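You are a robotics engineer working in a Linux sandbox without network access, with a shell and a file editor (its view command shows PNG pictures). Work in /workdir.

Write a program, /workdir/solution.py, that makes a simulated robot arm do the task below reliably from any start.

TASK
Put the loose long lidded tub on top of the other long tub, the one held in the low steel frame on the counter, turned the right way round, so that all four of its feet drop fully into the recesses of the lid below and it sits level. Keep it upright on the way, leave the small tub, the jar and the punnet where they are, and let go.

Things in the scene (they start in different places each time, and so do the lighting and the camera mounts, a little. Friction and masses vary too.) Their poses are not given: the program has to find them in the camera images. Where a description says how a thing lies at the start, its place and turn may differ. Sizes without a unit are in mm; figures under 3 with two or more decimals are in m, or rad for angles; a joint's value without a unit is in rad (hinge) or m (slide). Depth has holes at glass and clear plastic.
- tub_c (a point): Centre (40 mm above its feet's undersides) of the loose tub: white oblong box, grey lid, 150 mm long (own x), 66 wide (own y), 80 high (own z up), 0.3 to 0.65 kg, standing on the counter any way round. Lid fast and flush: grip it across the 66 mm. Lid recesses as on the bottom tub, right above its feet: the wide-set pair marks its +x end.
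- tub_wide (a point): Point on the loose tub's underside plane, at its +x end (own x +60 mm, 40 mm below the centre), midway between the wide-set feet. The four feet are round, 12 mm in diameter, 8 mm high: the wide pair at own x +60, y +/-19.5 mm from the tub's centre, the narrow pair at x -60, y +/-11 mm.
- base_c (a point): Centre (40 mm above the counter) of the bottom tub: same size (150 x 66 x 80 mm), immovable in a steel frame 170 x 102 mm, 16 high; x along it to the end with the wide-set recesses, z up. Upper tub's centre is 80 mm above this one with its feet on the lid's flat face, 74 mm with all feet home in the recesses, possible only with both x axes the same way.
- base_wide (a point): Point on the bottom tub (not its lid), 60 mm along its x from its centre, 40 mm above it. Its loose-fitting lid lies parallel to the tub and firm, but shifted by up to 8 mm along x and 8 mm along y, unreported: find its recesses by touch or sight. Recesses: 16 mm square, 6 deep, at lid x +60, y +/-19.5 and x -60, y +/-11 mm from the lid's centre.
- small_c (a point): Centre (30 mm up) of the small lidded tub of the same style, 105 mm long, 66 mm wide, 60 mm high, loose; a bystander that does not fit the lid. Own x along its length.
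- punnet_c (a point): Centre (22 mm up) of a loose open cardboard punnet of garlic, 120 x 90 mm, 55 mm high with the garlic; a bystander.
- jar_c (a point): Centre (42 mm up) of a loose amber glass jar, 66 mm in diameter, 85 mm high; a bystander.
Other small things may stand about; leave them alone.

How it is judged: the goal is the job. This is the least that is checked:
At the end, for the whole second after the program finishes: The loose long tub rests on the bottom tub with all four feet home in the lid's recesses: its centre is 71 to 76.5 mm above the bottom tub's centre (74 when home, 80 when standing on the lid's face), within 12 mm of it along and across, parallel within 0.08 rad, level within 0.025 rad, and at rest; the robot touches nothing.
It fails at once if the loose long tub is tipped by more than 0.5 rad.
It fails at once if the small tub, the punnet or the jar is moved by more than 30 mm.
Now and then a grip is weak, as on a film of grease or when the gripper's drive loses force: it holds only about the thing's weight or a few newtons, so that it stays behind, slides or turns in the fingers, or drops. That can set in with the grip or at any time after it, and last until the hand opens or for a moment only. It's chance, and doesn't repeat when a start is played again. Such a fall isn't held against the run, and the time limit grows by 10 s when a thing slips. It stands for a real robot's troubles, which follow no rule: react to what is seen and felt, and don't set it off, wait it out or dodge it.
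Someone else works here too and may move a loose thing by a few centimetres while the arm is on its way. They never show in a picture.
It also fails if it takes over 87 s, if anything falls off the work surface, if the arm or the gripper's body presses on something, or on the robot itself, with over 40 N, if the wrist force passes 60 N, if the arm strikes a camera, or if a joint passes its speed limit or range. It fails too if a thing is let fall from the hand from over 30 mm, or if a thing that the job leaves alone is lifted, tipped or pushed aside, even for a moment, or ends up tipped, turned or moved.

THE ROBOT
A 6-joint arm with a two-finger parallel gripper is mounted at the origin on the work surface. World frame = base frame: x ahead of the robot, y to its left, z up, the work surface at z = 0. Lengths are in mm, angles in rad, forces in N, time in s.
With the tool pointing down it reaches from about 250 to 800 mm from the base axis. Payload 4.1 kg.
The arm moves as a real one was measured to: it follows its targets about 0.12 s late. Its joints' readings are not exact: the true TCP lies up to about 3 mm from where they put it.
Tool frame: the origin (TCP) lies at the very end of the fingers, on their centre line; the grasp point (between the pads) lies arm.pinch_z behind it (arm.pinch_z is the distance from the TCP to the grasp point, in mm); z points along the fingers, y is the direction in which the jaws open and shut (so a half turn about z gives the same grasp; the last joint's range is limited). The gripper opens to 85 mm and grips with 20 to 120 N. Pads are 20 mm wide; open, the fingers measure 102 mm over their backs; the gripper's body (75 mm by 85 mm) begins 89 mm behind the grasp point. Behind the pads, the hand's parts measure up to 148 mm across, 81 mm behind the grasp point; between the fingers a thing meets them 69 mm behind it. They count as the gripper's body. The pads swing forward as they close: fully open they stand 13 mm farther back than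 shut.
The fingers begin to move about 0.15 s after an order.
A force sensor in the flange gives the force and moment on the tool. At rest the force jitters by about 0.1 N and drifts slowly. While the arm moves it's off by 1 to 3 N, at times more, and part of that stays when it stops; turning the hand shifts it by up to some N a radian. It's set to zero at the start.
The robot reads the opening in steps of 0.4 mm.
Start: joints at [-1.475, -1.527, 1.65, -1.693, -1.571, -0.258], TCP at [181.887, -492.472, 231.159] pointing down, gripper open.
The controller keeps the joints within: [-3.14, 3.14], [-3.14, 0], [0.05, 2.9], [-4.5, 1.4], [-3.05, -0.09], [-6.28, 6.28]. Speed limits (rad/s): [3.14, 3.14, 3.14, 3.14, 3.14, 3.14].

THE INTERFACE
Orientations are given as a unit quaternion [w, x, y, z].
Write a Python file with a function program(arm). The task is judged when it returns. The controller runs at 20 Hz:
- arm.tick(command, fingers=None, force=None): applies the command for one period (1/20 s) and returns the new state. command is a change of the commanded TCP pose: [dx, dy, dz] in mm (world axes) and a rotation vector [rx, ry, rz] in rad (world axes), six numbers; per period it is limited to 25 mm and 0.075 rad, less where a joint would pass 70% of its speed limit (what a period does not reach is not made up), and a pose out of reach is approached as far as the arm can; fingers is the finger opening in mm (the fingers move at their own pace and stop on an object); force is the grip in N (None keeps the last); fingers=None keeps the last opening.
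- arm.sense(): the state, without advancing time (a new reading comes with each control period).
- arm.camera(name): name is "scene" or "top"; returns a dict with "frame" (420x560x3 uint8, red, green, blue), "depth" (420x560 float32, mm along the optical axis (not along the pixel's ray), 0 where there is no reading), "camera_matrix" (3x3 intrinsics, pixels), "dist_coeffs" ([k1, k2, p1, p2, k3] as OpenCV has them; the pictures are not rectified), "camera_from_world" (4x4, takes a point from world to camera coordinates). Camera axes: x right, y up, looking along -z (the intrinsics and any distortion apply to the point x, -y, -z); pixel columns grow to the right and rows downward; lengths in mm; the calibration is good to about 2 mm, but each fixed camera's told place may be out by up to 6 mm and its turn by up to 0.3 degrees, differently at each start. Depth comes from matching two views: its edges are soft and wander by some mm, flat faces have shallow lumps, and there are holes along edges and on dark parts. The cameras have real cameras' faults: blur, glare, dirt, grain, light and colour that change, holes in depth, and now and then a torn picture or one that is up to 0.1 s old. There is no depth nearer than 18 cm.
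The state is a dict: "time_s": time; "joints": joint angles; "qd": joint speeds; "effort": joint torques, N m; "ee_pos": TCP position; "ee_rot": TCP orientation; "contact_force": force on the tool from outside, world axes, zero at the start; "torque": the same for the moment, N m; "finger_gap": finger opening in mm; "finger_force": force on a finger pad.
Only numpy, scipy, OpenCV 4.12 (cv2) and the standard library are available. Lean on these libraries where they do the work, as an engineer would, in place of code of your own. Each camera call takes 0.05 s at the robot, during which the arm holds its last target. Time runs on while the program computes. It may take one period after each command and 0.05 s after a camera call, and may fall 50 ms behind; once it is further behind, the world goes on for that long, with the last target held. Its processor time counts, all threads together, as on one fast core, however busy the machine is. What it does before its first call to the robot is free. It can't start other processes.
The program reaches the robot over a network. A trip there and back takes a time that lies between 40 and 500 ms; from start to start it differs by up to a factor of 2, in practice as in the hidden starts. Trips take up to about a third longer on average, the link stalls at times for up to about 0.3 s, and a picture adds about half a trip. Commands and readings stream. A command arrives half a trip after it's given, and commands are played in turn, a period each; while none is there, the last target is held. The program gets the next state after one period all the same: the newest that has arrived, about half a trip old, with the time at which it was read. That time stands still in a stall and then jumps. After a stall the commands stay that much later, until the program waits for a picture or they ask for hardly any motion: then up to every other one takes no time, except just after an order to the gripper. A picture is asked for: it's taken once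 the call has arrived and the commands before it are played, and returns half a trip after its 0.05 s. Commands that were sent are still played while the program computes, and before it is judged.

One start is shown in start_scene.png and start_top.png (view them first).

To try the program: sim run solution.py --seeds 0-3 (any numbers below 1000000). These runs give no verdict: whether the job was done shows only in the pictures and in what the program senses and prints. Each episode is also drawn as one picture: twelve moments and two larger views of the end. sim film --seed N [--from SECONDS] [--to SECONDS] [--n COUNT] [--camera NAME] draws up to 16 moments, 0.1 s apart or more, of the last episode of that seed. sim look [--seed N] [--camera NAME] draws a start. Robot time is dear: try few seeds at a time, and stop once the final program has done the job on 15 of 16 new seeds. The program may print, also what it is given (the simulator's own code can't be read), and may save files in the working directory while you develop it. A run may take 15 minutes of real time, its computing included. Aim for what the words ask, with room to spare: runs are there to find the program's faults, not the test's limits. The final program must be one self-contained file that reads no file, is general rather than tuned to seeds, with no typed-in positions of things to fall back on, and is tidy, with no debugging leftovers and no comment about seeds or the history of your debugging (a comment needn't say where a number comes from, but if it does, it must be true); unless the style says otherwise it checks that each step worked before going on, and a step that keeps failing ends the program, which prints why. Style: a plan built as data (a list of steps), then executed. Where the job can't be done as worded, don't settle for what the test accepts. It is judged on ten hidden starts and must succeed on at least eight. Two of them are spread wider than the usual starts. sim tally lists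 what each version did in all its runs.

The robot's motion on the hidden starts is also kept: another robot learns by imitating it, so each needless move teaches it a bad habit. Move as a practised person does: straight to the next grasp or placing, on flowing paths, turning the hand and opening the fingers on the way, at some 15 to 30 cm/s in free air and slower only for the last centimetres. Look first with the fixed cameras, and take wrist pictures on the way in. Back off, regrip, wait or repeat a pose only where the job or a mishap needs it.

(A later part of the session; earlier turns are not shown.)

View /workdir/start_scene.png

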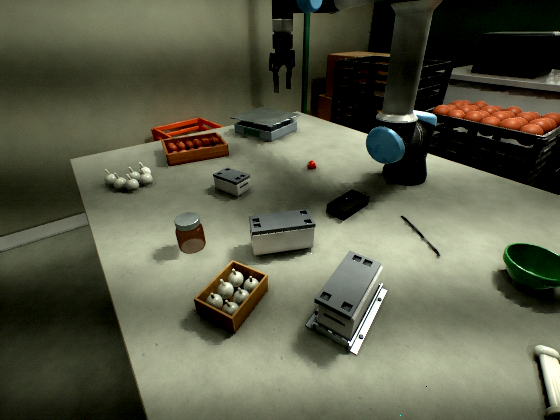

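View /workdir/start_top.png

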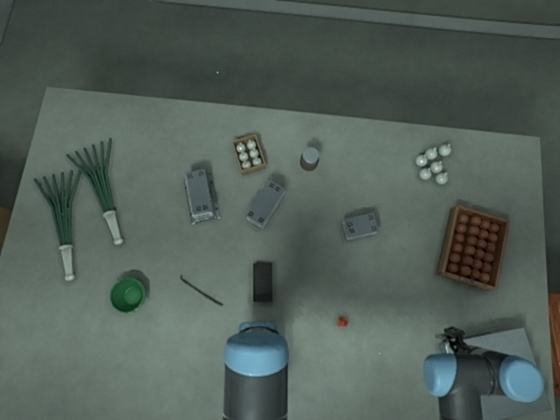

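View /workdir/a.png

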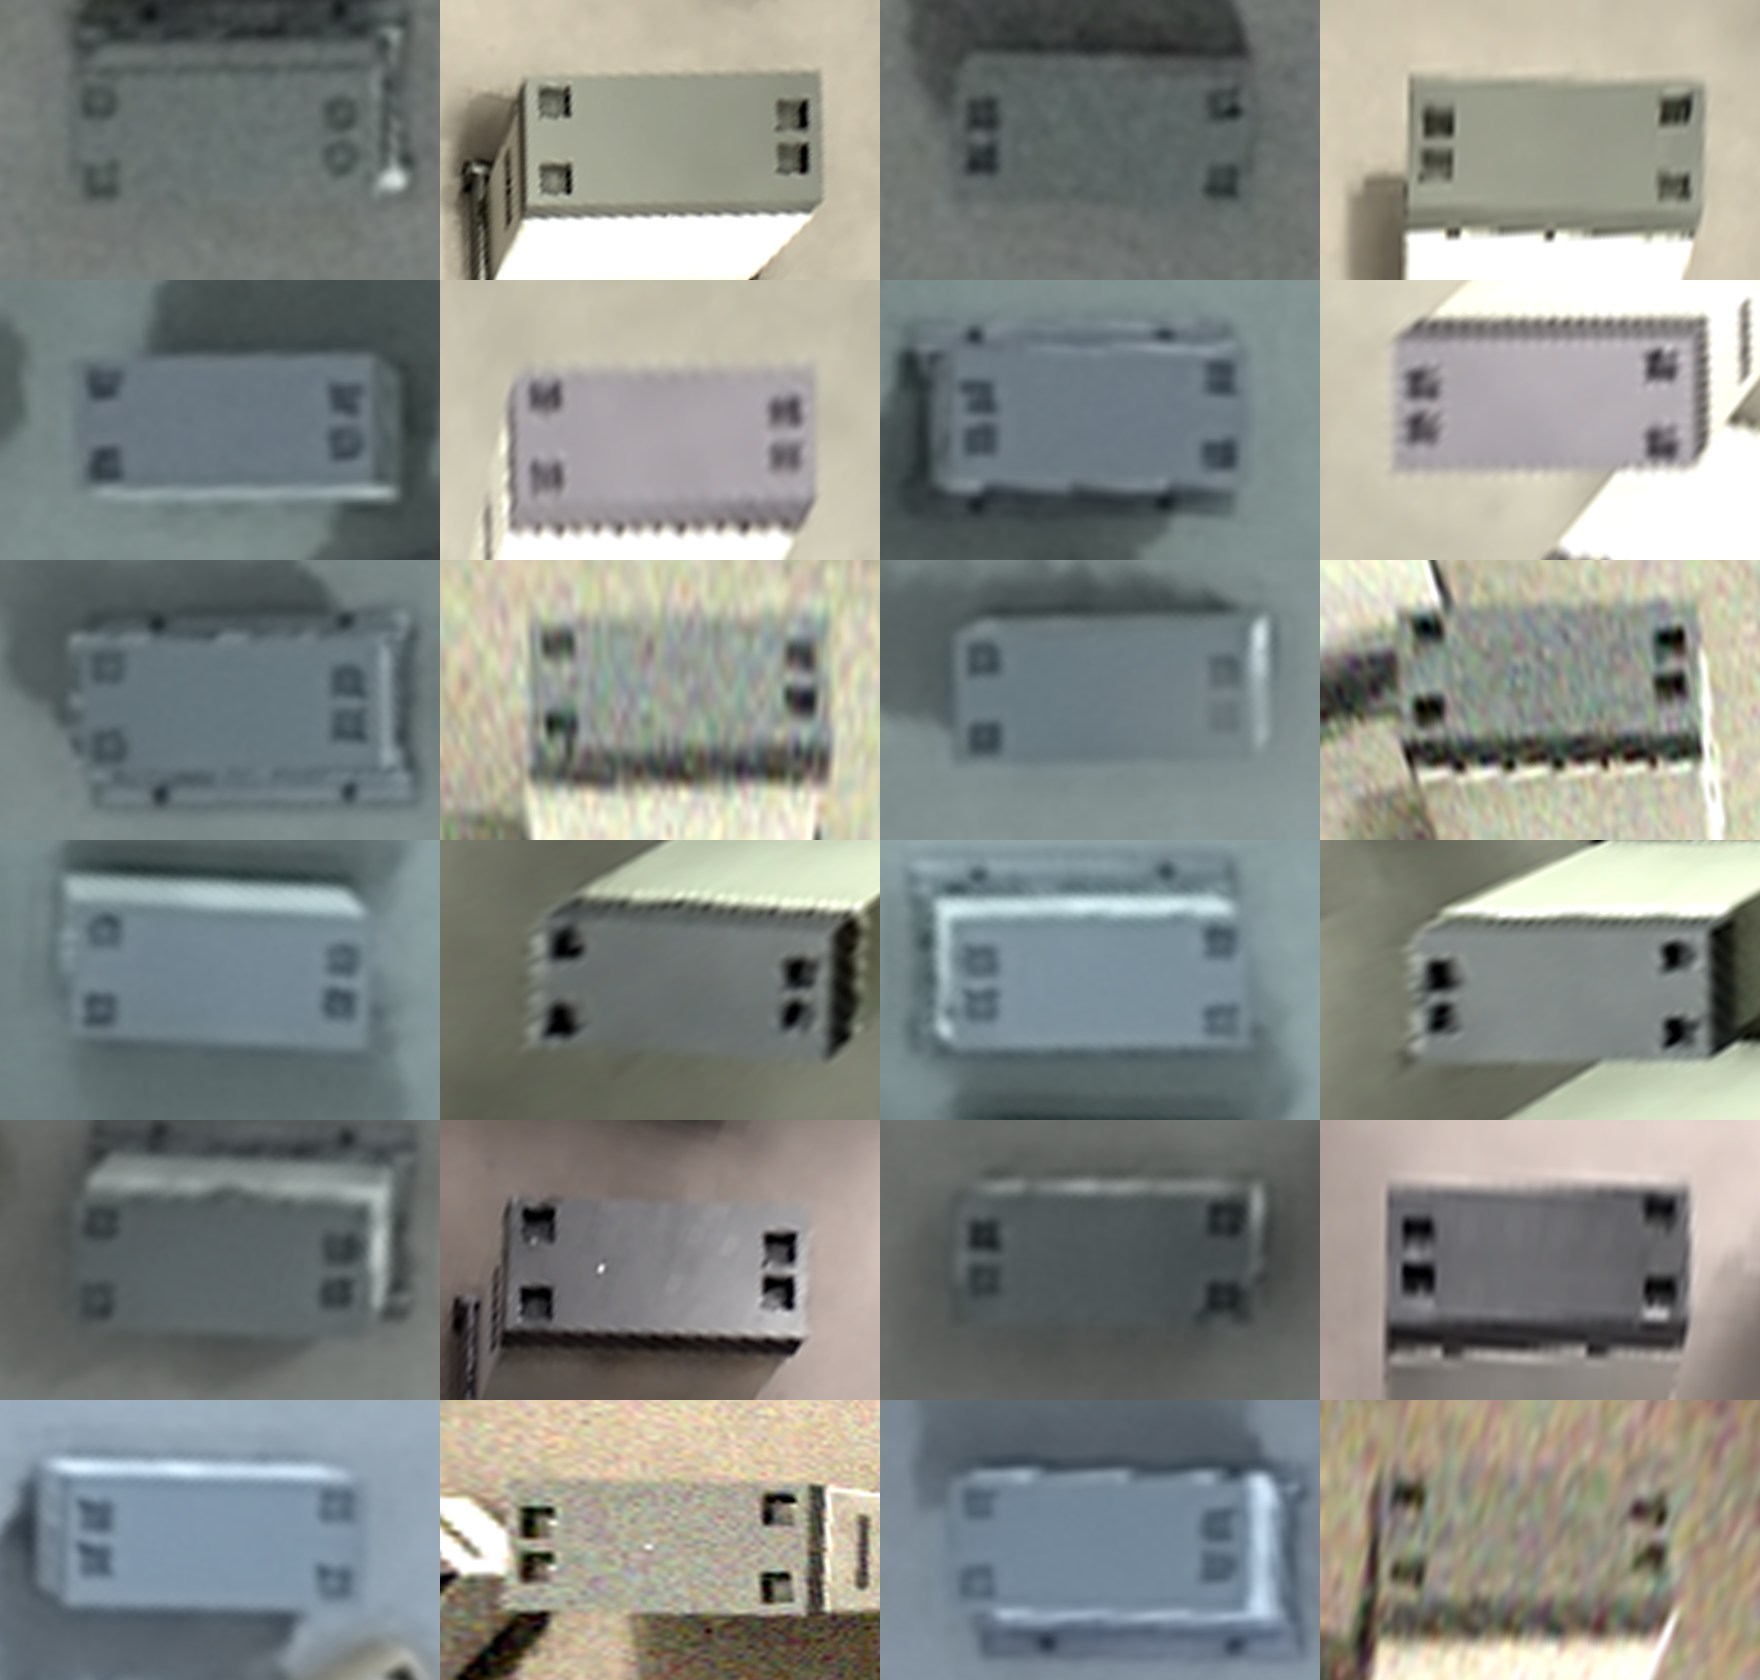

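```bash
cd /workdir; cat > per.py <<'E'
from dataclasses import dataclass

import cv2
import numpy as np
from scipy import ndimage, optimize
from scipy.spatial.transform import Rotation

cv2.setNumThreads(1)

# The tubs, in mm.
LENGTH, WIDTH, HEIGHT = 150.0, 66.0, 80.0
RECESSES = np.array([[60, 19.5], [60, -19.5], [-60, 11], [-60, -11]])
RECESS_HALF, RECESS_DEPTH = 8.0, 6.0
REACH = (250.0, 800.0)
UP = np.array([0.0, 0.0, 1.0])


def turn(yaw):
    return Rotation.from_rotvec(yaw * UP)


def wrap(angle, period=2 * np.pi):
    return (angle + period / 2) % period - period / 2


@dataclass
class Lid:
    """Pose of a lid's upper face; its x axis points to the wide-set recesses."""
    pos: np.ndarray
    rot: Rotation
    match: float = 0.0

    @property
    def yaw(self):
        x = self.rot.apply([1, 0, 0])
        return np.arctan2(x[1], x[0])

    @property
    def tilt(self):
        return np.arccos(min(1.0, self.rot.apply(UP)[2]))

    def local(self, points):
        return (points - self.pos) @ self.rot.as_matrix()

    def world(self, points):
        return points @ self.rot.as_matrix().T + self.pos

    def moved(self, dx, dy, dyaw, match=0.0):
        return Lid(self.world(np.array([dx, dy, 0.0])), self.rot * turn(dyaw), match)


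def fit_plane(points, band):
    """Plane z = a x + b y + c through most of the points: (a, b, c) and the inliers."""
    design = np.c_[points[:, :2], np.ones(len(points))]
    trios = np.random.default_rng(0).integers(len(points), size=(60, 3))
    trials = (np.linalg.pinv(design[trios]) @ points[trios, 2:])[..., 0]
    plane = trials[(abs(trials @ design.T - points[:, 2]) < band).sum(1).argmax()]
    for _ in range(3):
        inliers = abs(design @ plane - points[:, 2]) < band
        plane = np.linalg.lstsq(design[inliers], points[inliers, 2], rcond=None)[0]
    return plane, inliers


def tilt_to(plane):
    """The least rotation that takes 'up' to the plane's normal."""
    return Rotation.align_vectors([[-plane[0], -plane[1], 1.0]], [UP])[0]


class Camera:
    """A fixed camera whose told pose is levelled against the counter it sees."""

    def __init__(self, shot):
        self.matrix, self.distortion = shot["camera_matrix"], shot["dist_coeffs"]
        rows, cols = shot["depth"].shape
        pixels = np.dstack(np.meshgrid(np.arange(cols), np.arange(rows))).astype(np.float32)
        flat = cv2.undistortPoints(pixels.reshape(-1, 1, 2), self.matrix, self.distortion)
        rays = np.dstack([flat.reshape(rows, cols, 2), np.ones((rows, cols))])
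        pose = np.linalg.inv(shot["camera_from_world"])
        self.axes, self.origin = pose[:3, :3] * [1, -1, -1], pose[:3, 3].copy()

        depth = shot["depth"][::3, ::3]
        points = self.origin + (rays[::3, ::3] @ self.axes.T * depth[..., None])[depth > 0]
        counter = points[in_reach(points) & (abs(points[:, 2]) < 25)]
        plane, _ = fit_plane(counter, 5.0)
        self.axes = tilt_to(plane).inv().as_matrix() @ self.axes
        self.origin[2] -= plane @ [*self.origin[:2], 1.0]
        self.rays = (rays @ self.axes.T).astype(np.float32)

    def project(self, points):
        local = (points.reshape(-1, 3) - self.origin) @ self.axes
        pixels = cv2.projectPoints(local, np.zeros(3), np.zeros(3), self.matrix, self.distortion)[0]
        return pixels.reshape(*points.shape[:-1], 2)


def in_reach(points):
    radius = np.hypot(points[..., 0], points[..., 1])
    return (radius > REACH[0] - 50) & (radius < REACH[1] + 80) & (points[..., 0] > 100)


class View:
    """One picture: grey values and a world point per pixel."""

    def __init__(self, camera, shot):
        self.camera = camera
        self.grey = shot["frame"].astype(np.float32).mean(2)
        self.cloud = camera.origin + camera.rays * shot["depth"][..., None]
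        self.valid = shot["depth"] > 0
        self.points = self.cloud[self.valid]


def outlines(points, count, cell=3.0):
    """The best places (x, y, yaw) for a long lid's outline on the points' plan view."""
    if len(points) < 50:
        return []
    corner = points[:, :2].min(0) - LENGTH
    index = np.round((points[:, :2] - corner) / cell).astype(int)
    plan = np.zeros(index.max(0)[::-1] + int(LENGTH / cell), np.float32)
    plan[index[:, 1], index[:, 0]] = 1
    plan = cv2.morphologyEx(plan, cv2.MORPH_CLOSE, np.ones((4, 4), np.uint8), anchor=(-1, -1)) if 0 else cv2.morphologyEx(plan, cv2.MORPH_CLOSE, np.ones((3, 3), np.uint8))
    x, y = np.meshgrid(*[np.arange(-32, 33) * cell] * 2)
    yaws = np.arange(0, np.pi, np.pi / 30)
    scores = []
    for yaw in yaws:
        u, v = x * np.cos(yaw) + y * np.sin(yaw), y * np.cos(yaw) - x * np.sin(yaw)
        outside = np.maximum(abs(u) - LENGTH / 2, abs(v) - WIDTH / 2)
        inner, rim = outside < 0, (outside > 3) & (outside < 15)
        kernel = inner / inner.sum() - 0.7 * rim / rim.sum()
        scores.append(cv2.filter2D(plan, -1, kernel.astype(np.float32), borderType=cv2.BORDER_CONSTANT))
    best, which = np.max(scores, 0), np.argmax(scores, 0)
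    found = []
    for _ in range(count):
        _, score, _, (col, row) = cv2.minMaxLoc(best)
        if score < 0.5:
            break
        found.append((*(corner + cell * np.array([col, row])), yaws[which[row, col]]))
        cv2.circle(best, (col, row), int(0.9 * WIDTH / cell), 0, -1)
    return found


MODE=dict(basis=2,blur=0.7)
def recess_pattern(camera, lid):
    """How the recesses look from the camera, as layers on a 1 mm grid over the lid."""
    u, v = np.meshgrid(np.arange(-90.0, 91), np.arange(-48.0, 49))
    sight = -lid.local(camera.origin)
    shift = RECESS_DEPTH * sight[:2] / abs(sight[2])

    def squares(dx, dy, half=RECESS_HALF):
        return sum(np.clip(half + 0.5 - abs(u + dx - x), 0, 1) * np.clip(half + 0.5 - abs(v + dy - y), 0, 1)
                   for x, y in RECESSES)

    opening = squares(0, 0)
    floor = opening * squares(*shift)
    layers = [opening, floor, squares(0,0,4.5)][:MODE['basis']]
    pixels = camera.project(lid.world(np.array([[0.0, 0, 0], [1, 0, 0], [0, 1, 0]])))
    offsets = np.dstack(np.meshgrid(*[np.arange(-14.0, 15)] * 2)) @ (pixels[1:] - pixels[0])
    blur = np.exp(-0.5 * (offsets ** 2).sum(2) / MODE['blur'] ** 2)
    return [cv2.filter2D(layer, -1, blur / blur.sum()) for layer in layers]


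def lid_pixels(view, lid, margin, hidden=None):
    """Lid coordinates and grey values of the pixels on and around the lid's two ends."""
    half = np.array([LENGTH, WIDTH]) / 2 + margin
    box = view.camera.project(lid.world(np.array([[1, 1, 0], [1, -1, 0], [-1, 1, 0], [-1, -1, 0]]) * [*half, 0]))
    (left, top), (right, bottom) = np.maximum(box.min(0), 0).astype(int), np.maximum(box.max(0), 0).astype(int) + 2
    rays = view.camera.rays[top:bottom, left:right].reshape(-1, 3) @ lid.rot.as_matrix()
    eye = lid.local(view.camera.origin)
    uv = (eye - rays * eye[2] / rays[:, 2:])[:, :2]
    keep = (abs(uv) < half).all(1) & (abs(uv[:, 0]) > 32 - max(margin,0))
    if hidden:
        keep &= ~hidden(lid.world(np.c_[uv, np.zeros(len(uv))]), view.camera.origin)
    return uv[keep], view.grey[top:bottom, left:right].ravel()[keep]


def to_pattern(uv, dx, dy, dyaw):
    c, s = np.cos(dyaw), np.sin(dyaw)
    return (uv - [dx, dy]) @ np.array([[c, -s], [s, c]])


def search_recesses(view, lid, span, yaws, hidden=None):
    """Coarse search for the four dark recesses within span mm of a guessed pose."""
    best = Lid(lid.pos, lid.rot, -1.0)
    u, v = np.meshgrid(np.arange(-72.0 - span, 73 + span, 2), np.arange(-30.0 - span, 31 + span, 2))
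    window = np.s_[18:79:2, 18:163:2]
    ends = (abs(np.arange(-72, 73, 2)) > 34) * np.ones((31, 1), np.float32)
    pattern = recess_pattern(view.camera, lid)[0][window].astype(np.float32)
    for dyaw in yaws:
        guess = lid.moved(0, 0, dyaw)
        spots = guess.world(np.dstack([u, v, 0 * u]))
        image = cv2.remap(view.grey, view.camera.project(spots).astype(np.float32), None, cv2.INTER_LINEAR)
        face = np.median(image[(abs(u) < 65) & (abs(v) < 25)])
        image = np.minimum(image, 1.15 * face)
        mask = ends.copy()
        if hidden:
            inner = span // 2
            mask *= ~hidden(spots[inner:-inner, inner:-inner], view.camera.origin)
        scores = np.nan_to_num(cv2.matchTemplate(image, -pattern, cv2.TM_CCOEFF_NORMED, mask=mask), posinf=0, neginf=0)
        _, score, _, (col, row) = cv2.minMaxLoc(scores)
        if score > best.match:
            best = guess.moved(2 * col - span, 2 * row - span, 0, score)
    return best


def refine_recesses(view, lid, free_yaw=True, hidden=None):
    """Sub-pixel fit of the recess pattern; match is the correlation reached."""
    layers = recess_pattern(view.camera, lid)
    for _ in range(2):
        uv, grey = lid_pixels(view, lid, -3.0, hidden)
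        if len(uv) < 40:
            return Lid(lid.pos, lid.rot, 0.0)
        front = uv[:, 0] > 0
        shading = np.c_[front, ~front, uv[:, 1] * front, uv[:, 1] * ~front]

        def leftover(design):
            return design @ np.linalg.lstsq(design, grey, rcond=None)[0] - grey

        def misfit(step):
            at = to_pattern(uv, step[0], step[1], step[2] / 60 * free_yaw)[:, ::-1].T + [[48], [90]]
            return leftover(np.column_stack([shading] + [ndimage.map_coordinates(layer, at, order=1) for layer in layers]))

        fit = optimize.least_squares(lambda s: misfit(s - 10), np.full(3, 10.0), diff_step=0.02, bounds=(6, 14), xtol=1e-3, max_nfev=12)
        dx, dy, arc = fit.x - 10
        match = np.sqrt(max(0.0, 1 - fit.fun.var() / (leftover(shading).var() + 1e-9)))
        lid = lid.moved(dx, dy, arc / 60 * free_yaw, match)
    return lid
E
cat > t1.py <<'E'
import pickle,time,glob
from per import *
import per
D=[]
for k in range(6):
    g=pickle.load(open(f'data/g{k}.pkl','rb'))
    t=time.time();cams={n:Camera(g[n][0]) for n in('top','scene')};t1=time.time()
    V={n:[View(cams[n],c) for c in g[n]] for n in cams};t2=time.time()
    row={}
    for n in V:
        p=V[n][0].points;p=p[(p[:,2]>68)&(p[:,2]<100)];p=p[in_reach(p)]
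        t3=time.time();o=outlines(p,4);t4=time.time()
        L=[]
        for x,y,a in o:
            l=Lid(np.array([x,y,80.]),turn(a))
            t5=time.time()
            c=[search_recesses(V[n][0],l,10,f+np.arange(-2,3)*.04) for f in(0,np.pi)];c.sort(key=lambda l:-l.match)
            t6=time.time()
            r=refine_recesses(V[n][0],c[0]);t7=time.time()
            q=r.local(p);q=q[(abs(q[:,0])<48)&(abs(q[:,1])<22)]
            a=r.local(V[n][0].points);out=np.maximum(abs(a[:,0])-85,abs(a[:,1])-51)
            ring=a[(out<0)&(abs(a[:,1])>38)&(a[:,2]<-55),2]+80
            print(k,n,np.round([x,y]),np.round([c[0].match,c[1].match,r.match],2),np.round(r.pos,1),round(r.yaw,3),'dz',q[:,2].mean().round(1),'ring',len(ring),np.percentile(ring,[50,75]).round(1))
            if c[0].match>.4:L.append(r)
        row[n]=sorted(L,key=lambda l:l.pos[1])
    D.append((V,row))
print(t1-t,t2-t1,t4-t3,t6-t5,t7-t6)
for b in(1,2,3):
  for bl in(.6,.9):
    per.MODE.update(basis=b,blur=bl);print(b,bl)
    for V,row in D:
        if not(len(row['top'])==len(row['scene'])==2):continue
        R={n:np.array([[[*(l2:=refine_recesses(v,l)).pos[:2],l2.yaw] for l in row[n]] for v in V[n]]) for n in V}
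        d=R['scene'].mean(0)-R['top'].mean(0)
        print('  ',d[0,:2].round(1),(d[1]-d[0])[:2].round(1),(d[:,2]*60).round(1),'sd',[(R[n].std(0)*[1,1,60]).max().round(2) for n in R])
E
python3 t1.py
```

```text
0 top [592. 284.] [0.88 0.34 0.94] [593.6 282.5  80. ] -0.403 dz -0.4 ring 201 [3.1 6.4]
0 top [469. 104.] [0.93 0.38 0.94] [470.8 104.6  80. ] 2.382 dz 0.2 ring 224 [1.7 5.2]
0 top [ 229. -760.] [0.28 0.22 0.3 ] [ 222.5 -768.7   80. ] 1.502 dz 8.9 ring 138 [0.3 3. ]
0 top [643. 257.] [0.01 0.01 0.21] [657.1 246.1  80. ] -0.538 dz -2.5 ring 240 [1.2 3.6]
0 scene [587. 284.] [0.86 0.33 0.92] [589.7 283.4  80. ] -0.412 dz 0.1 ring 869 [4.1 8.6]
0 scene [467. 104.] [0.91 0.42 0.91] [466.7 105.1  80. ] 2.379 dz 0.1 ring 232 [-0.2  0.7]
0 scene [641. 260.] [0.14 0.08 0.36] [632.2 281.3  80. ] 2.735 dz -1.9 ring 742 [0.2 1.1]
0 scene [533. 308.] [0.09 0.03 0.27] [537.6 292.4  80. ] 2.701 dz -0.4 ring 408 [15.7 18.7]
1 top [524. -48.] [0.96 0.36 0.96] [523.9 -47.1  80. ] 0.084 dz -0.0 ring 292 [3.7 6.7]
1 top [ 593. -174.] [0.94 0.42 0.95] [ 594.  -174.9   80. ] -0.109 dz 1.7 ring 247 [1.6 4.7]
1 top [ 224. -762.] [0.33 0.26 0.35] [ 227.1 -753.2   80. ] 1.669 dz 7.6 ring 191 [-0.3  1.7]
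1 top [ 227. -705.] [0.4  0.23 0.47] [ 212.2 -708.1   80. ] 1.638 dz 7.9 ring 185 [-0.2  2.1]
1 scene [ 595. -169.] [0.94 0.43 0.94] [ 593.9 -170.9   80. ] -0.104 dz -0.9 ring 110 [-0.1  1.2]
1 scene [523. -43.] [0.94 0.38 0.95] [523.4 -44.2  80. ] 0.085 dz -0.3 ring 230 [2.2 4.2]
1 scene [580. -40.] [0.35 0.18 0.32] [570.1 -28.9  80. ] -3.128 dz -1.7 ring 282 [-0.1  1.5]
2 top [ 539. -279.] [0.94 0.35 0.96] [ 539.1 -276.6   80. ] -0.489 dz -0.1 ring 252 [1.6 6.3]
2 top [539. -66.] [0.75 0.4  0.88] [539.1 -67.2  80. ] -0.826 dz 0.3 ring 257 [0.7 4.3]
2 top [ 227. -759.] [0.29 0.19 0.49] [ 233.7 -768.4   80. ] 1.645 dz 8.0 ring 196 [-0.6  1.4]
2 top [ 230. -702.] [0.29 0.23 0.4 ] [ 217.5 -707.9   80. ] 1.646 dz 8.2 ring 189 [-0.4  2.1]
2 scene [535. -67.] [0.93 0.34 0.93] [532.7 -68.4  80. ] -0.825 dz 0.3 ring 184 [0.1 1.1]
2 scene [ 538. -277.] [0.88 0.4  0.88] [ 533.  -279.2   80. ] -0.484 dz -0.1 ring 106 [2.4 4.2]
3 top [ 502. -105.] [0.94 0.4  0.95] [ 504.  -106.3   80. ] 0.449 dz -0.3 ring 236 [ 7.4 11.8]
3 top [ 562. -213.] [0.92 0.38 0.95] [ 562.5 -214.    80. ] -2.727 dz 0.1 ring 181 [-1.2  1. ]
3 top [ 226. -753.] [0.22 0.16 0.43] [ 229.  -769.7   80. ] 1.705 dz 7.6 ring 182 [-0.6  1.4]
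3 top [ 451. -132.] [0.11 0.09 0.28] [ 434.9 -140.    80. ] -2.446 dz -2.7 ring 261 [0.9 3.4]
3 scene [ 508. -107.] [0.92 0.39 0.92] [ 507.4 -109.9   80. ] 0.458 dz 0.3 ring 257 [ 5.5 10.6]
3 scene [ 565. -215.] [0.91 0.34 0.91] [ 565.2 -217.7   80. ] -2.723 dz 0.8 ring 94 [0.4 1.2]
3 scene [ 457. -134.] [ 0.03 -0.03  0.23] [ 453.1 -119.9   80. ] -2.581 dz -2.3 ring 137 [1. 2.]
3 scene [ 619. -191.] [0.22 0.13 0.28] [ 612.1 -177.5   80. ] -2.708 dz -2.4 ring 202 [0.3 1.5]
4 top [573. 194.] [0.89 0.41 0.93] [574.9 197.   80. ] -0.423 dz 0.1 ring 201 [10.5 15.9]
4 top [474.  -4.] [0.82 0.43 0.91] [472.2  -0.5  80. ] 2.512 dz 0.4 ring 253 [1.4 3.9]
4 top [ 222. -760.] [0.22 0.07 0.28] [ 217.1 -746.7   80. ] 1.69 dz 8.4 ring 191 [0.2 2.1]
4 top [519. 215.] [0.16 0.05 0.1 ] [514.9 206.9  80. ] 2.637 dz -2.2 ring 234 [-0.3  2.2]
4 scene [577. 198.] [0.81 0.32 0.92] [576.7 198.6  80. ] -0.416 dz -0.2 ring 457 [1.2 2.7]
4 scene [478.  -0.] [0.89 0.41 0.87] [476.2   0.5  80. ] 2.518 dz 0.1 ring 186 [0.1 0.9]
5 top [ 474. -302.] [0.94 0.32 0.95] [ 475.4 -301.2   80. ] -0.224 dz -0.3 ring 189 [2.6 4.8]
5 top [609. 154.] [0.92 0.37 0.94] [608.7 154.6  80. ] 0.821 dz -0.5 ring 241 [-0.1  3.4]
5 top [ 225. -755.] [0.3  0.16 0.48] [ 226.1 -767.6   80. ] 1.69 dz 7.1 ring 186 [0.2 2.5]
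5 top [ 531. -314.] [0.09 0.06 0.07] [ 534.2 -311.7   80. ] -0.363 dz -1.5 ring 213 [1.2 3.4]
5 scene [616. 156.] [0.89 0.34 0.88] [613.4 155.7  80. ] 0.831 dz -0.1 ring 544 [0.3 1.3]
5 scene [ 484. -297.] [0.83 0.44 0.82] [ 483.  -300.9   80. ] -0.205 dz -0.1 ring 133 [1.6 3.1]
5 scene [577. 114.] [0.24 0.19 0.26] [573.2 123.6  80. ] -2.211 dz -0.7 ring 291 [0.2 1.2]
5 scene [655. 198.] [0.37 0.27 0.5 ] [661. 206.  80.] -2.317 dz -1.8 ring 822 [0.1 1. ]
0.05317521095275879 0.10567235946655273 0.23041152954101562 0.023401498794555664 0.019225358963012695
1 0.6
   [-4.8 -0.2] [-1.1 -0.3] [ 0.1 -0.4] sd [np.float64(0.08), np.float64(0.0)]
   [-6.8 -2.3] [-0.3 -0.4] [ 0.1 -0.1] sd [np.float64(0.02), np.float64(0.13)]
   [ 1.9 -4.5] [0.1 0.2] [0.2 0.4] sd [np.float64(0.01), np.float64(0.02)]
   [ 2.6 -0. ] [-1.9  0.8] [0.8 0.4] sd [np.float64(0.03), np.float64(0.01)]
   [6.3 0.1] [-2.9  0.1] [0.5 0.6] sd [np.float64(0.01), np.float64(0.19)]
1 0.9
   [-4.9 -0.4] [-1.4 -0.2] [ 0.1 -0.5] sd [np.float64(0.12), np.float64(0.01)]
   [-6.9 -2.4] [-0.3 -0.5] [0.1 0. ] sd [np.float64(0.02), np.float64(0.2)]
   [ 1.9 -4.6] [-0.   0.1] [0.4 0.4] sd [np.float64(0.01), np.float64(0.02)]
   [ 2.4 -0.4] [-2.   0.8] [0.7 0.4] sd [np.float64(0.04), np.float64(0.02)]
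   [6.1 0.2] [-3.1 -0.2] [0.5 0.6] sd [np.float64(0.01), np.float64(0.19)]
2 0.6
   [-4.3  0.2] [0.2 0.6] [-0.  -0.4] sd [np.float64(0.16), np.float64(0.01)]
   [-6.2 -2.6] [-0.2  0.9] [0.3 0.1] sd [np.float64(0.01), np.float64(0.18)]
   [ 2.7 -3.8] [0.5 0.1] [0.2 0.5] sd [np.float64(0.02), np.float64(0.02)]
   [3.8 1. ] [-2.1  0.6] [0.4 0.4] sd [np.float64(0.06), np.float64(0.02)]
   [7.5 0.2] [-2.8  0.8] [1.  0.6] sd [np.float64(0.01), np.float64(0.27)]
2 0.9
   [-4.3  0.4] [0.7 0.9] [ 0.2 -0.5] sd [np.float64(0.27), np.float64(0.03)]
   [-6.1 -2.6] [-0.4  1.5] [0.3 0.1] sd [np.float64(0.02), np.float64(0.23)]
   [ 2.6 -2.9] [ 0.8 -0.5] [0.4 0.4] sd [np.float64(0.02), np.float64(0.02)]
   [3.8 1.2] [-2.1  0.3] [0.3 0.4] sd [np.float64(0.1), np.float64(0.02)]
   [7.6 0.1] [-2.8  1.1] [1.  0.6] sd [np.float64(0.04), np.float64(0.31)]
3 0.6
   [-4.9 -0.1] [0.5 0.6] [-0.1 -0.4] sd [np.float64(0.18), np.float64(0.01)]
   [-6.6 -2.1] [-0.9  0.5] [0.2 0.2] sd [np.float64(0.02), np.float64(0.17)]
   [ 1.6 -3.3] [ 0.2 -0.1] [0.4 0.5] sd [np.float64(0.02), np.float64(0.02)]
   [2.6 0.9] [-1.7  0.2] [0.4 0.5] sd [np.float64(0.07), np.float64(0.02)]
   [7.1 0.8] [-2.6  0.2] [1.  0.6] sd [np.float64(0.04), np.float64(0.26)]
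3 0.9
   [-4.8  0.3] [0.6 0.5] [ 0.1 -0.5] sd [np.float64(0.35), np.float64(0.01)]
   [-6.8 -1.9] [-1.3  0.9] [0.2 0.2] sd [np.float64(0.02), np.float64(0.22)]
   [ 1.1 -1.9] [ 0.2 -0.5] [0.6 0.6] sd [np.float64(0.01), np.float64(0.02)]
   [2. 1.] [-1.5 -0.2] [0.4 0.4] sd [np.float64(0.07), np.float64(0.02)]
   [ 8.5 -1.3] [-4.   2.4] [1.1 0.6] sd [np.float64(0.03), np.float64(0.29)]
```

```bash
cd /workdir; cat > t2.py <<'E'
import pickle,time,glob
from per import *
rows=[]
for k in range(6):
    g=pickle.load(open(f'data/g{k}.pkl','rb'))
    V={n:View(Camera(g[n][0]),g[n][0]) for n in('top','scene')}
    p=V['top'].points;p=p[(p[:,2]>68)&(p[:,2]<100)];p=p[in_reach(p)]
    row=[]
    for x,y,a in outlines(p,2):
        l=Lid(np.array([x,y,80.]),turn(a))
        for n in V:
            c=max([search_recesses(V[n],l,12,f+np.arange(-2,3)*.04) for f in(0,np.pi)],key=lambda l:l.match)
            r=refine_recesses(V[n],c)
            q=r.local(V[n].points)+[0,0,80]
            im=np.zeros((260,440,3),np.uint8)
            s=q[(abs(q[:,0])<110)&(abs(q[:,1])<65)]
            s=s[np.argsort(-s[:,2])]
            col=cv2.applyColorMap(np.clip((s[:,2]+5)*10,0,255).astype(np.uint8)[:,None],cv2.COLORMAP_TURBO)[:,0]
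            for a_,c_ in zip(s,col):cv2.circle(im,(int(220+2*a_[0]),int(130-2*a_[1])),2,c_.tolist(),-1)
            cv2.rectangle(im,(70,64),(370,196),(255,255,255));cv2.rectangle(im,(50,28),(390,232),(255,255,255))
            row.append(im)
    rows.append(np.hstack(row))
cv2.imwrite('a.png',np.vstack(rows))
g=pickle.load(open(f'data/g0.pkl','rb'));h=pickle.load(open(f'data/g4.pkl','rb'))
cv2.imwrite('b.png',np.hstack([cv2.resize(x['scene'][0]['frame'][170:350,250:430,::-1],None,fx=5,fy=5,interpolation=cv2.INTER_CUBIC) for x in(g,h)]))
E
python3 t2.py
```

View /workdir/a.png

View /workdir/b.png

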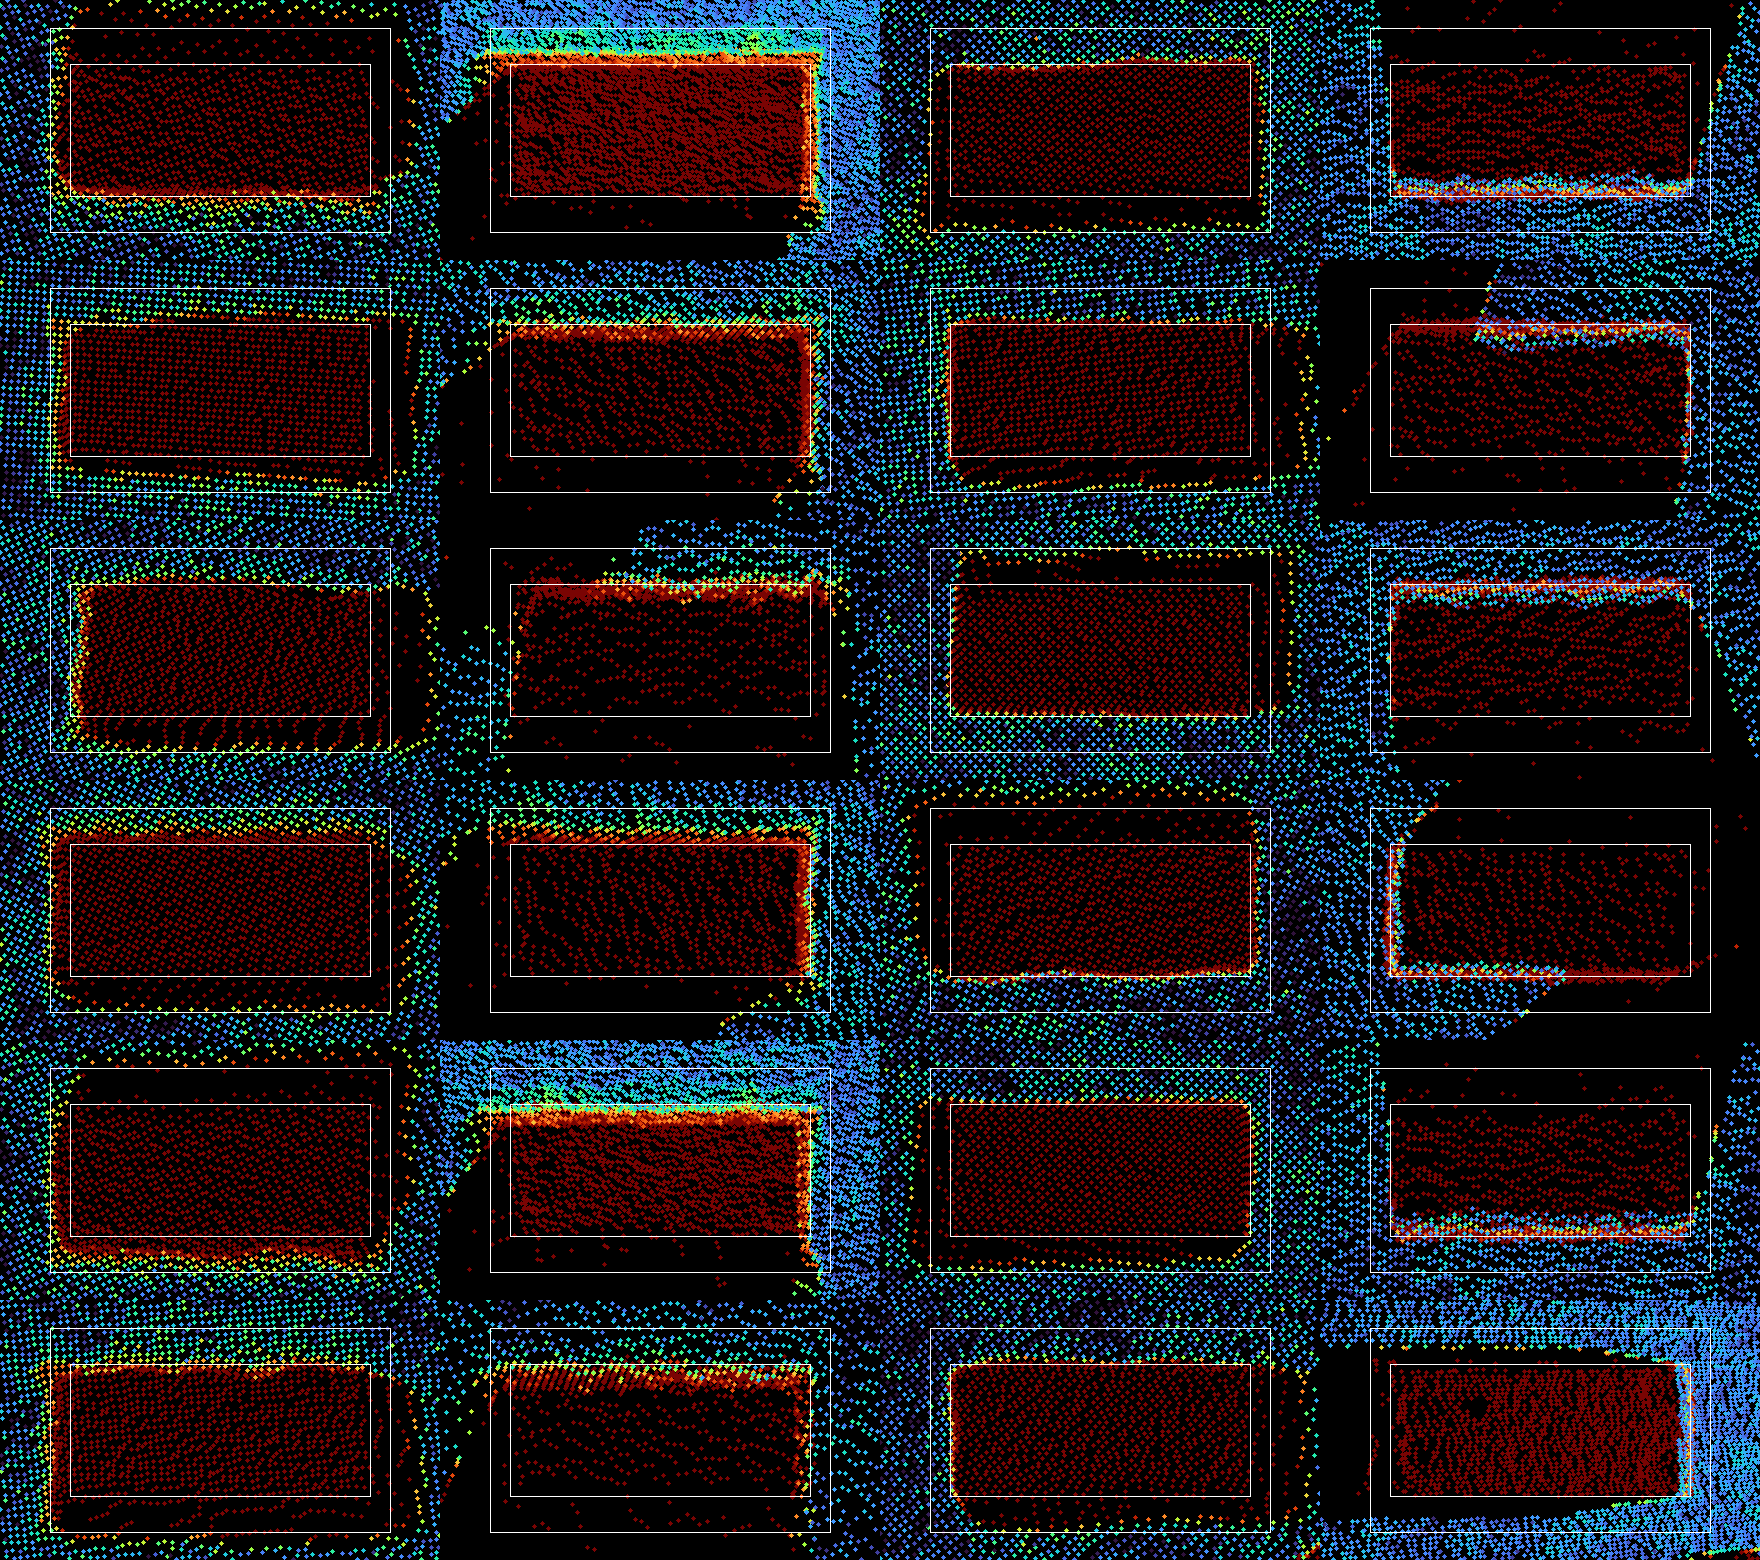

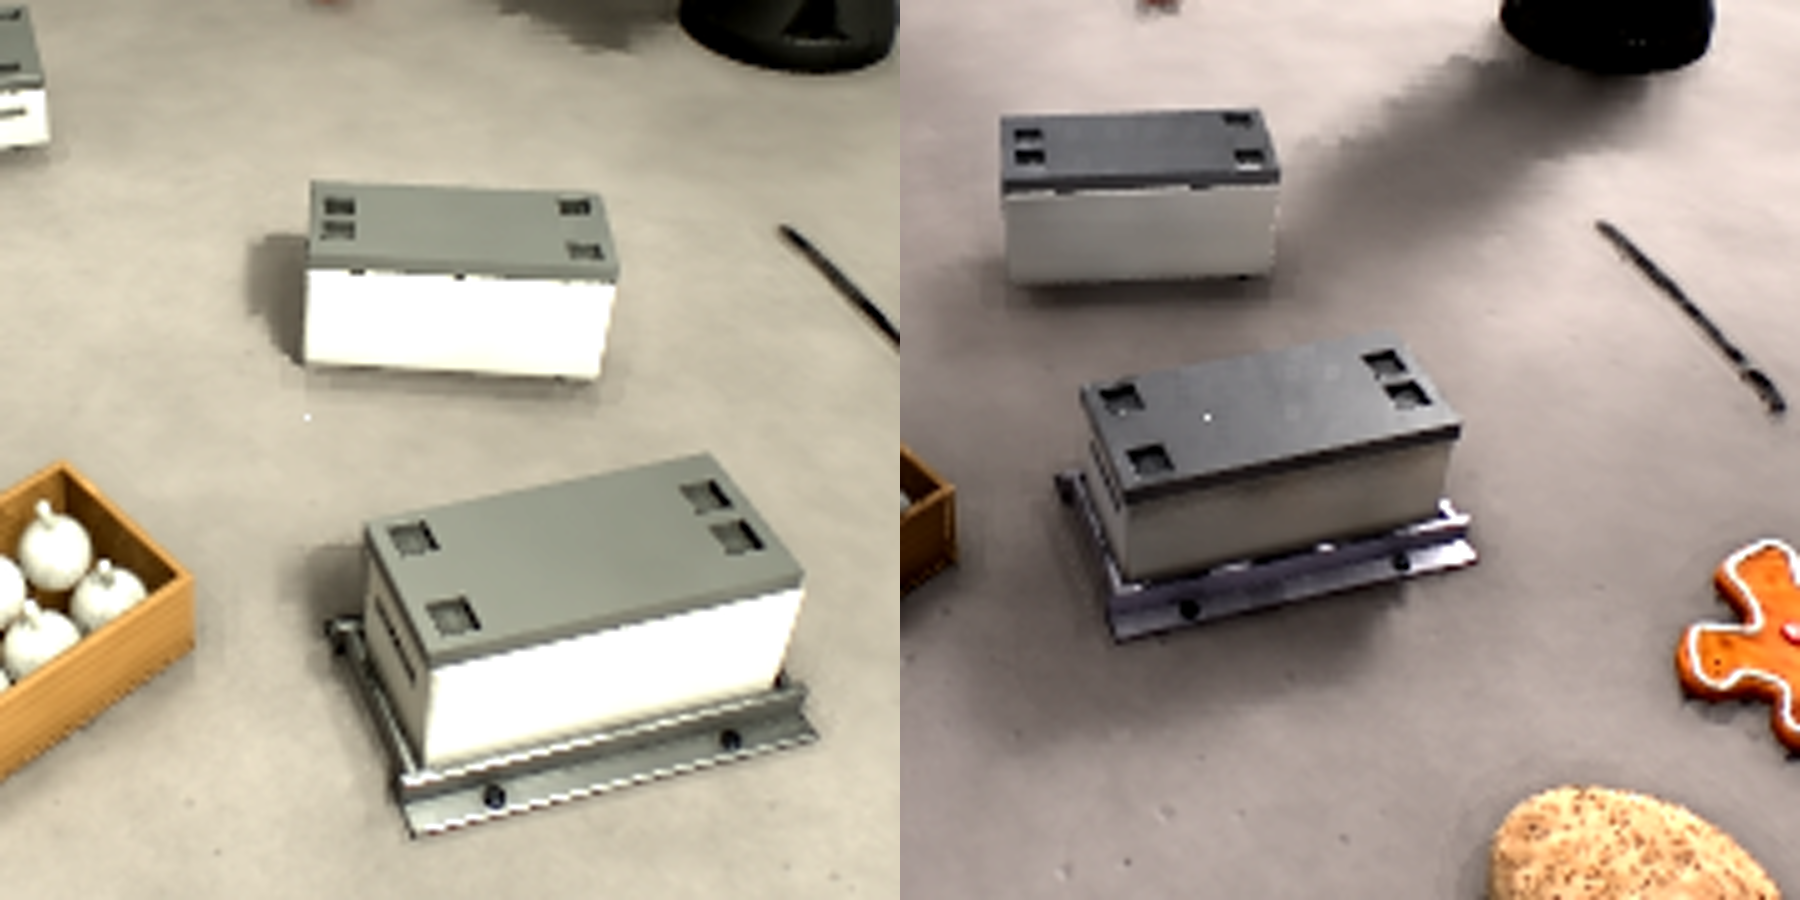

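```bash
cd /workdir; cat >> per.py <<'E'


def frame_signs(view, lid):
    """Signs of the steel frame round a tub's foot: mean height, and fine detail, of the strip beside it."""
    local = lid.local(view.cloud)
    outside = np.maximum(abs(local[..., 0]) - LENGTH / 2, abs(local[..., 1]) - WIDTH / 2)
    height = view.cloud[..., 2]
    tall = cv2.dilate(((height > 25) & view.valid).astype(np.uint8), np.ones((3, 3), np.uint8)) > 0
    low = view.valid & ~tall
    strip, beyond = low & (outside > 3) & (outside < 18), low & (outside > 30) & (outside < 60)
    log = np.log(view.grey + 20)
    detail = abs(cv2.GaussianBlur(log, (0, 0), 0.7) - cv2.GaussianBlur(log, (0, 0), 1.5))
    wall=view.valid&(outside<22)&(outside>-15)
    a=np.median(outside[wall&(height>5)&(height<16)])-np.median(outside[wall&(height>25)&(height<50)])
    return strip.sum(), height[strip].mean() - np.median(height[beyond]), detail[strip].mean() / np.median(detail[beyond]),100*detail[strip].mean(),a
E
cat > t3.py <<'E'
import pickle,time,glob
from per import *
for k in range(6):
    g=pickle.load(open(f'data/g{k}.pkl','rb'))
    V={n:View(Camera(g[n][0]),g[n][0]) for n in('top','scene')}
    p=V['top'].points;p=p[(p[:,2]>68)&(p[:,2]<100)];p=p[in_reach(p)]
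    for x,y,a in outlines(p,2):
        l=Lid(np.array([x,y,80.]),turn(a));o=[]
        for n in V:
            c=max([search_recesses(V[n],l,12,f+np.arange(-2,3)*.04) for f in(0,np.pi)],key=lambda l:l.match)
            r=refine_recesses(V[n],c)
            o+=frame_signs(V[n],r)
        print(k,' '.join('%7.1f'%x for x in o))
E
python3 t3.py
```

```text
0   351.0     3.5     6.8     4.0     7.0  1344.0     5.3    27.0     7.3     5.4
0   342.0     0.9     3.8     2.4     9.1   456.0    -0.3     8.5     2.2    -1.5
1   378.0     3.5    11.9     4.2     6.2   453.0     3.2    32.2     9.8     6.3
1   335.0     0.7     4.9     2.2     7.8   216.0    -0.0     4.1     1.1    -1.2
2   352.0     0.5     7.9     2.4     3.8   192.0     4.0     6.7     8.7     5.3
2   379.0    -0.1     9.0     2.0    12.2   341.0     0.3     4.9     2.8    -1.2
3   253.0     4.7    12.0     3.8     6.9   409.0     6.0    19.3     9.1     6.1
3   321.0    -1.0     8.5     2.5     2.1   193.0     0.2     3.4     2.9    -1.3
4   225.0     6.1    14.2     4.7     5.2   792.0     1.9    25.8     9.9     6.0
4   341.0     0.6     5.6     1.2     6.4   356.0     0.8     5.4     1.9    -0.7
5   317.0     3.1    10.0     2.6     0.3   237.0     2.4    10.2    12.6     5.8
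5   351.0    -0.1     9.1     2.3     3.8   849.0     0.2     2.5     2.5    -0.3
```

```bash
cd /workdir; python3 - <<'E'
s=open('per.py').read()
s=s[:s.index('\n\ndef frame_signs')]
s=s.replace("cv2.morphologyEx(plan, cv2.MORPH_CLOSE, np.ones((4, 4), np.uint8), anchor=(-1, -1)) if 0 else ","")
s=s.replace("MODE=dict(basis=2,blur=0.7)\n","").replace("[opening, floor, squares(0,0,4.5)][:MODE['basis']]","[opening, floor]").replace("MODE['blur']","0.65")
s+='''

PERIOD=0.05
FLIP=Rotation.from_rotvec([np.pi,0,0])
def orient(p): return Rotation.from_rotvec([p[3],p[4],0])*turn(p[5])*FLIP
class Hand:
    def __init__(s,arm):
        s.arm=arm;s.state=arm.sense()
        x=Rotation.from_quat(s.state['ee_rot'],scalar_first=True).apply([1,0,0])
        s.pose=np.r_[s.state['ee_pos'],0,0,np.arctan2(x[1],x[0])]
    def step(s,p=None,**k):
        p=s.pose if p is None else p
        s.state=s.arm.tick(np.r_[p[:3]-s.pose[:3],(orient(p)*orient(s.pose).inv()).as_rotvec()],**k);s.pose=p.copy()
    def go(s,way,smooth=0.5):
        P=[s.pose];T=[0]
        for p,v in way:
            d=p-P[-1];T.append(T[-1]+max(np.linalg.norm(d[:3])/v,np.linalg.norm(d[3:])/1.3,1e-3));P.append(p)
        n=int(smooth/PERIOD);w=np.hanning(n+2)[1:-1];w/=w.sum()
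        t=np.arange(-n+2,T[-1]/PERIOD+n)*PERIOD
        for p in np.array([np.convolve(np.interp(t,T,c),w,'valid') for c in np.array(P).T]).T: s.step(p)
    def settle(s):
        for i in range(20):
            if np.linalg.norm(s.state['ee_pos']-s.pose[:3])<0.4:break
            s.step()
def read(v,l,span=12,yaws=np.arange(-2,3)*.04):
    c=max([search_recesses(v,l,span,f+yaws) for f in(0,np.pi)],key=lambda l:l.match)
    return refine_recesses(v,c)
def ledge(view,lid):
    local = lid.local(view.points);h=view.points[:,2]
    outside = np.maximum(abs(local[..., 0]) - LENGTH / 2, abs(local[..., 1]) - WIDTH / 2)
    wall=(outside<22)&(outside>-15)
    return np.median(outside[wall&(h>5)&(h<16)])-np.median(outside[wall&(h>25)&(h<50)])
def program(arm):
    print('pinch',arm.pinch_z)
    h=Hand(arm);S={n:arm.camera(n) for n in('top','scene')};C={n:Camera(S[n]) for n in S};V={n:View(C[n],S[n]) for n in S}
    p=V['top'].points;p=p[(p[:,2]>68)&(p[:,2]<100)];p=p[in_reach(p)&(p[:,0]>300)]
    L=[{n:read(V[n],Lid(np.array([x,y,80.]),turn(a))) for n in V} for x,y,a in outlines(p,2)]
    L.sort(key=lambda l:ledge(V['scene'],l['scene']));tub,base=L
    off=(tub['top'].pos-tub['scene'].pos)/2
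    def above(l,z,yaw): return np.r_[(l.pos+off)[:2],z,0,0,yaw]
    yaw=h.pose[5]+wrap(tub['scene'].yaw-h.pose[5],np.pi)
    h.go([(above(tub['scene'],115,yaw),280)])
    l=read(View(C['scene'],arm.camera('scene')),tub['scene'],40);print('relook',l.pos-tub['scene'].pos,l.match)
    arm.camera('top')
    yaw+=wrap(l.yaw-yaw,np.pi);zg=55-arm.pinch_z
    h.go([(above(l,100,yaw),150),(above(l,zg,yaw),120)],.3);h.settle()
    h.step(fingers=40,force=60)
    for i in range(20):h.step()
    arm.camera('scene')
    y2=yaw+wrap((base['scene'].yaw+base['top'].yaw)/2-l.yaw)
    h.go([(above(l,zg+115,yaw),200),(above(base['scene'],zg+115,y2),250),(above(base['scene'],zg+88,y2),100)],.6);h.settle()
    v=View(C['scene'],arm.camera('scene'));arm.camera('top')
    g=Lid(base['scene'].pos+[0,0,88],turn(l.yaw+y2-yaw))
    r=refine_recesses(v,search_recesses(v,g,12,[0]),False);d=base['scene'].pos-r.pos;print('held',d,r.match)
    p=h.pose.copy();p[:2]+=d[:2];p[2]=zg+83
    h.go([(p,30)],.3);h.settle()
    for i in range(6):h.step()
    f0=h.state['contact_force'][2]
    while h.pose[2]>zg+70 and h.state['contact_force'][2]-f0<6:h.step(h.pose-[0,0,.15,0,0,0])
    for i in range(10):h.step()
    print('z',h.state['ee_pos'][2]-zg,h.pose[2]-zg,h.state['contact_force'][2]-f0)
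    arm.camera('scene')
    h.step(fingers=85)
    for i in range(14):h.step()
    h.go([(h.pose+[0,0,80,0,0,0],200)]);h.settle()
    arm.camera('scene');arm.camera('top')
'''
open('v1.py','w').write(s)
E
cat > mk.sh <<'E'
#!/bin/bash
# usage: mk.sh src.py  -> dev.py with recording
cat $1 rec.txt > dev.py
E
chmod +x mk.sh; mkdir -p rec; cat > rec.txt <<'E'


_program=program
class _Rec:
    def __init__(s,a): s.a=a;s.pinch_z=a.pinch_z;s.log=[];s.pics=[]
    def sense(s): return s.a.sense()
    def tick(s,c,fingers=None,force=None):
        st=s.a.tick(c,fingers=fingers,force=force);s.log.append((np.array(c),fingers,force,st));return st
    def camera(s,n):
        c=s.a.camera(n);s.pics.append((n,len(s.log),s.a.sense(),c));return c
def program(arm):
    import pickle,os
    r=_Rec(arm)
    try:_program(r)
    finally:
        k=len(os.listdir('/workdir/rec'));print('rec',k)
        pickle.dump((r.log,r.pics),open(f'/workdir/rec/r{k}.pkl','wb'))
E
./mk.sh v1.py; sim run dev.py --seeds 0-2; ls pics
```

```text
seed 0: ran (15.99 s, 0.4 s of it while the program computed)
  peaks (forces smoothed over 0.04 s; joint_speed as a share of its limit): {'wrist_N': 16.75, 'joint_speed': 0.25}
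  printed:
    pinch 18.8
    relook [-0.01591858 -0.02606124  0.        ] 0.9305346881642865
    held [ -1.8647656   -3.86036017 -88.        ] 0.8857706872173555
    z 80.56276440952101 79.99999999999989 12.225713095558
    rec 0
seed 1: ran (20.22 s, 0.38 s of it while the program computed)
  peaks (forces smoothed over 0.04 s; joint_speed as a share of its limit): {'wrist_N': 16.9, 'joint_speed': 0.45}
  printed:
    pinch 18.8
    relook [0.28537333 0.13992534 0.        ] 0.8493900385016915
    held [ -0.23951364  -6.19674615 -88.        ] 0.6532273714540088
    z 75.33467119440543 74.74999999999969 15.493874479536643
    rec 2
seed 2: ran (18.63 s, 0.43 s of it while the program computed)
  peaks (forces smoothed over 0.04 s; joint_speed as a share of its limit): {'wrist_N': 18.58, 'joint_speed': 0.47}; upsets: ['tub was moved 19 mm at 3.1 s']
  printed:
    pinch 18.8
    relook [16.76105072 -8.83008115  0.        ] 0.8705983506622138
    held [  2.12259367  -4.37254572 -88.        ] 0.4759859485602785
    z 78.69225129857253 79.09999999999985 0.5004779566439801
    rec 1
seed 0 drawn, picture: /workdir/pics/film_9_0.png
seed 1 drawn, picture: /workdir/pics/film_9_1.png
seed 2 drawn, picture: /workdir/pics/film_9_2.png
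3 run
film_9_0.png
film_9_1.png
film_9_2.png
```

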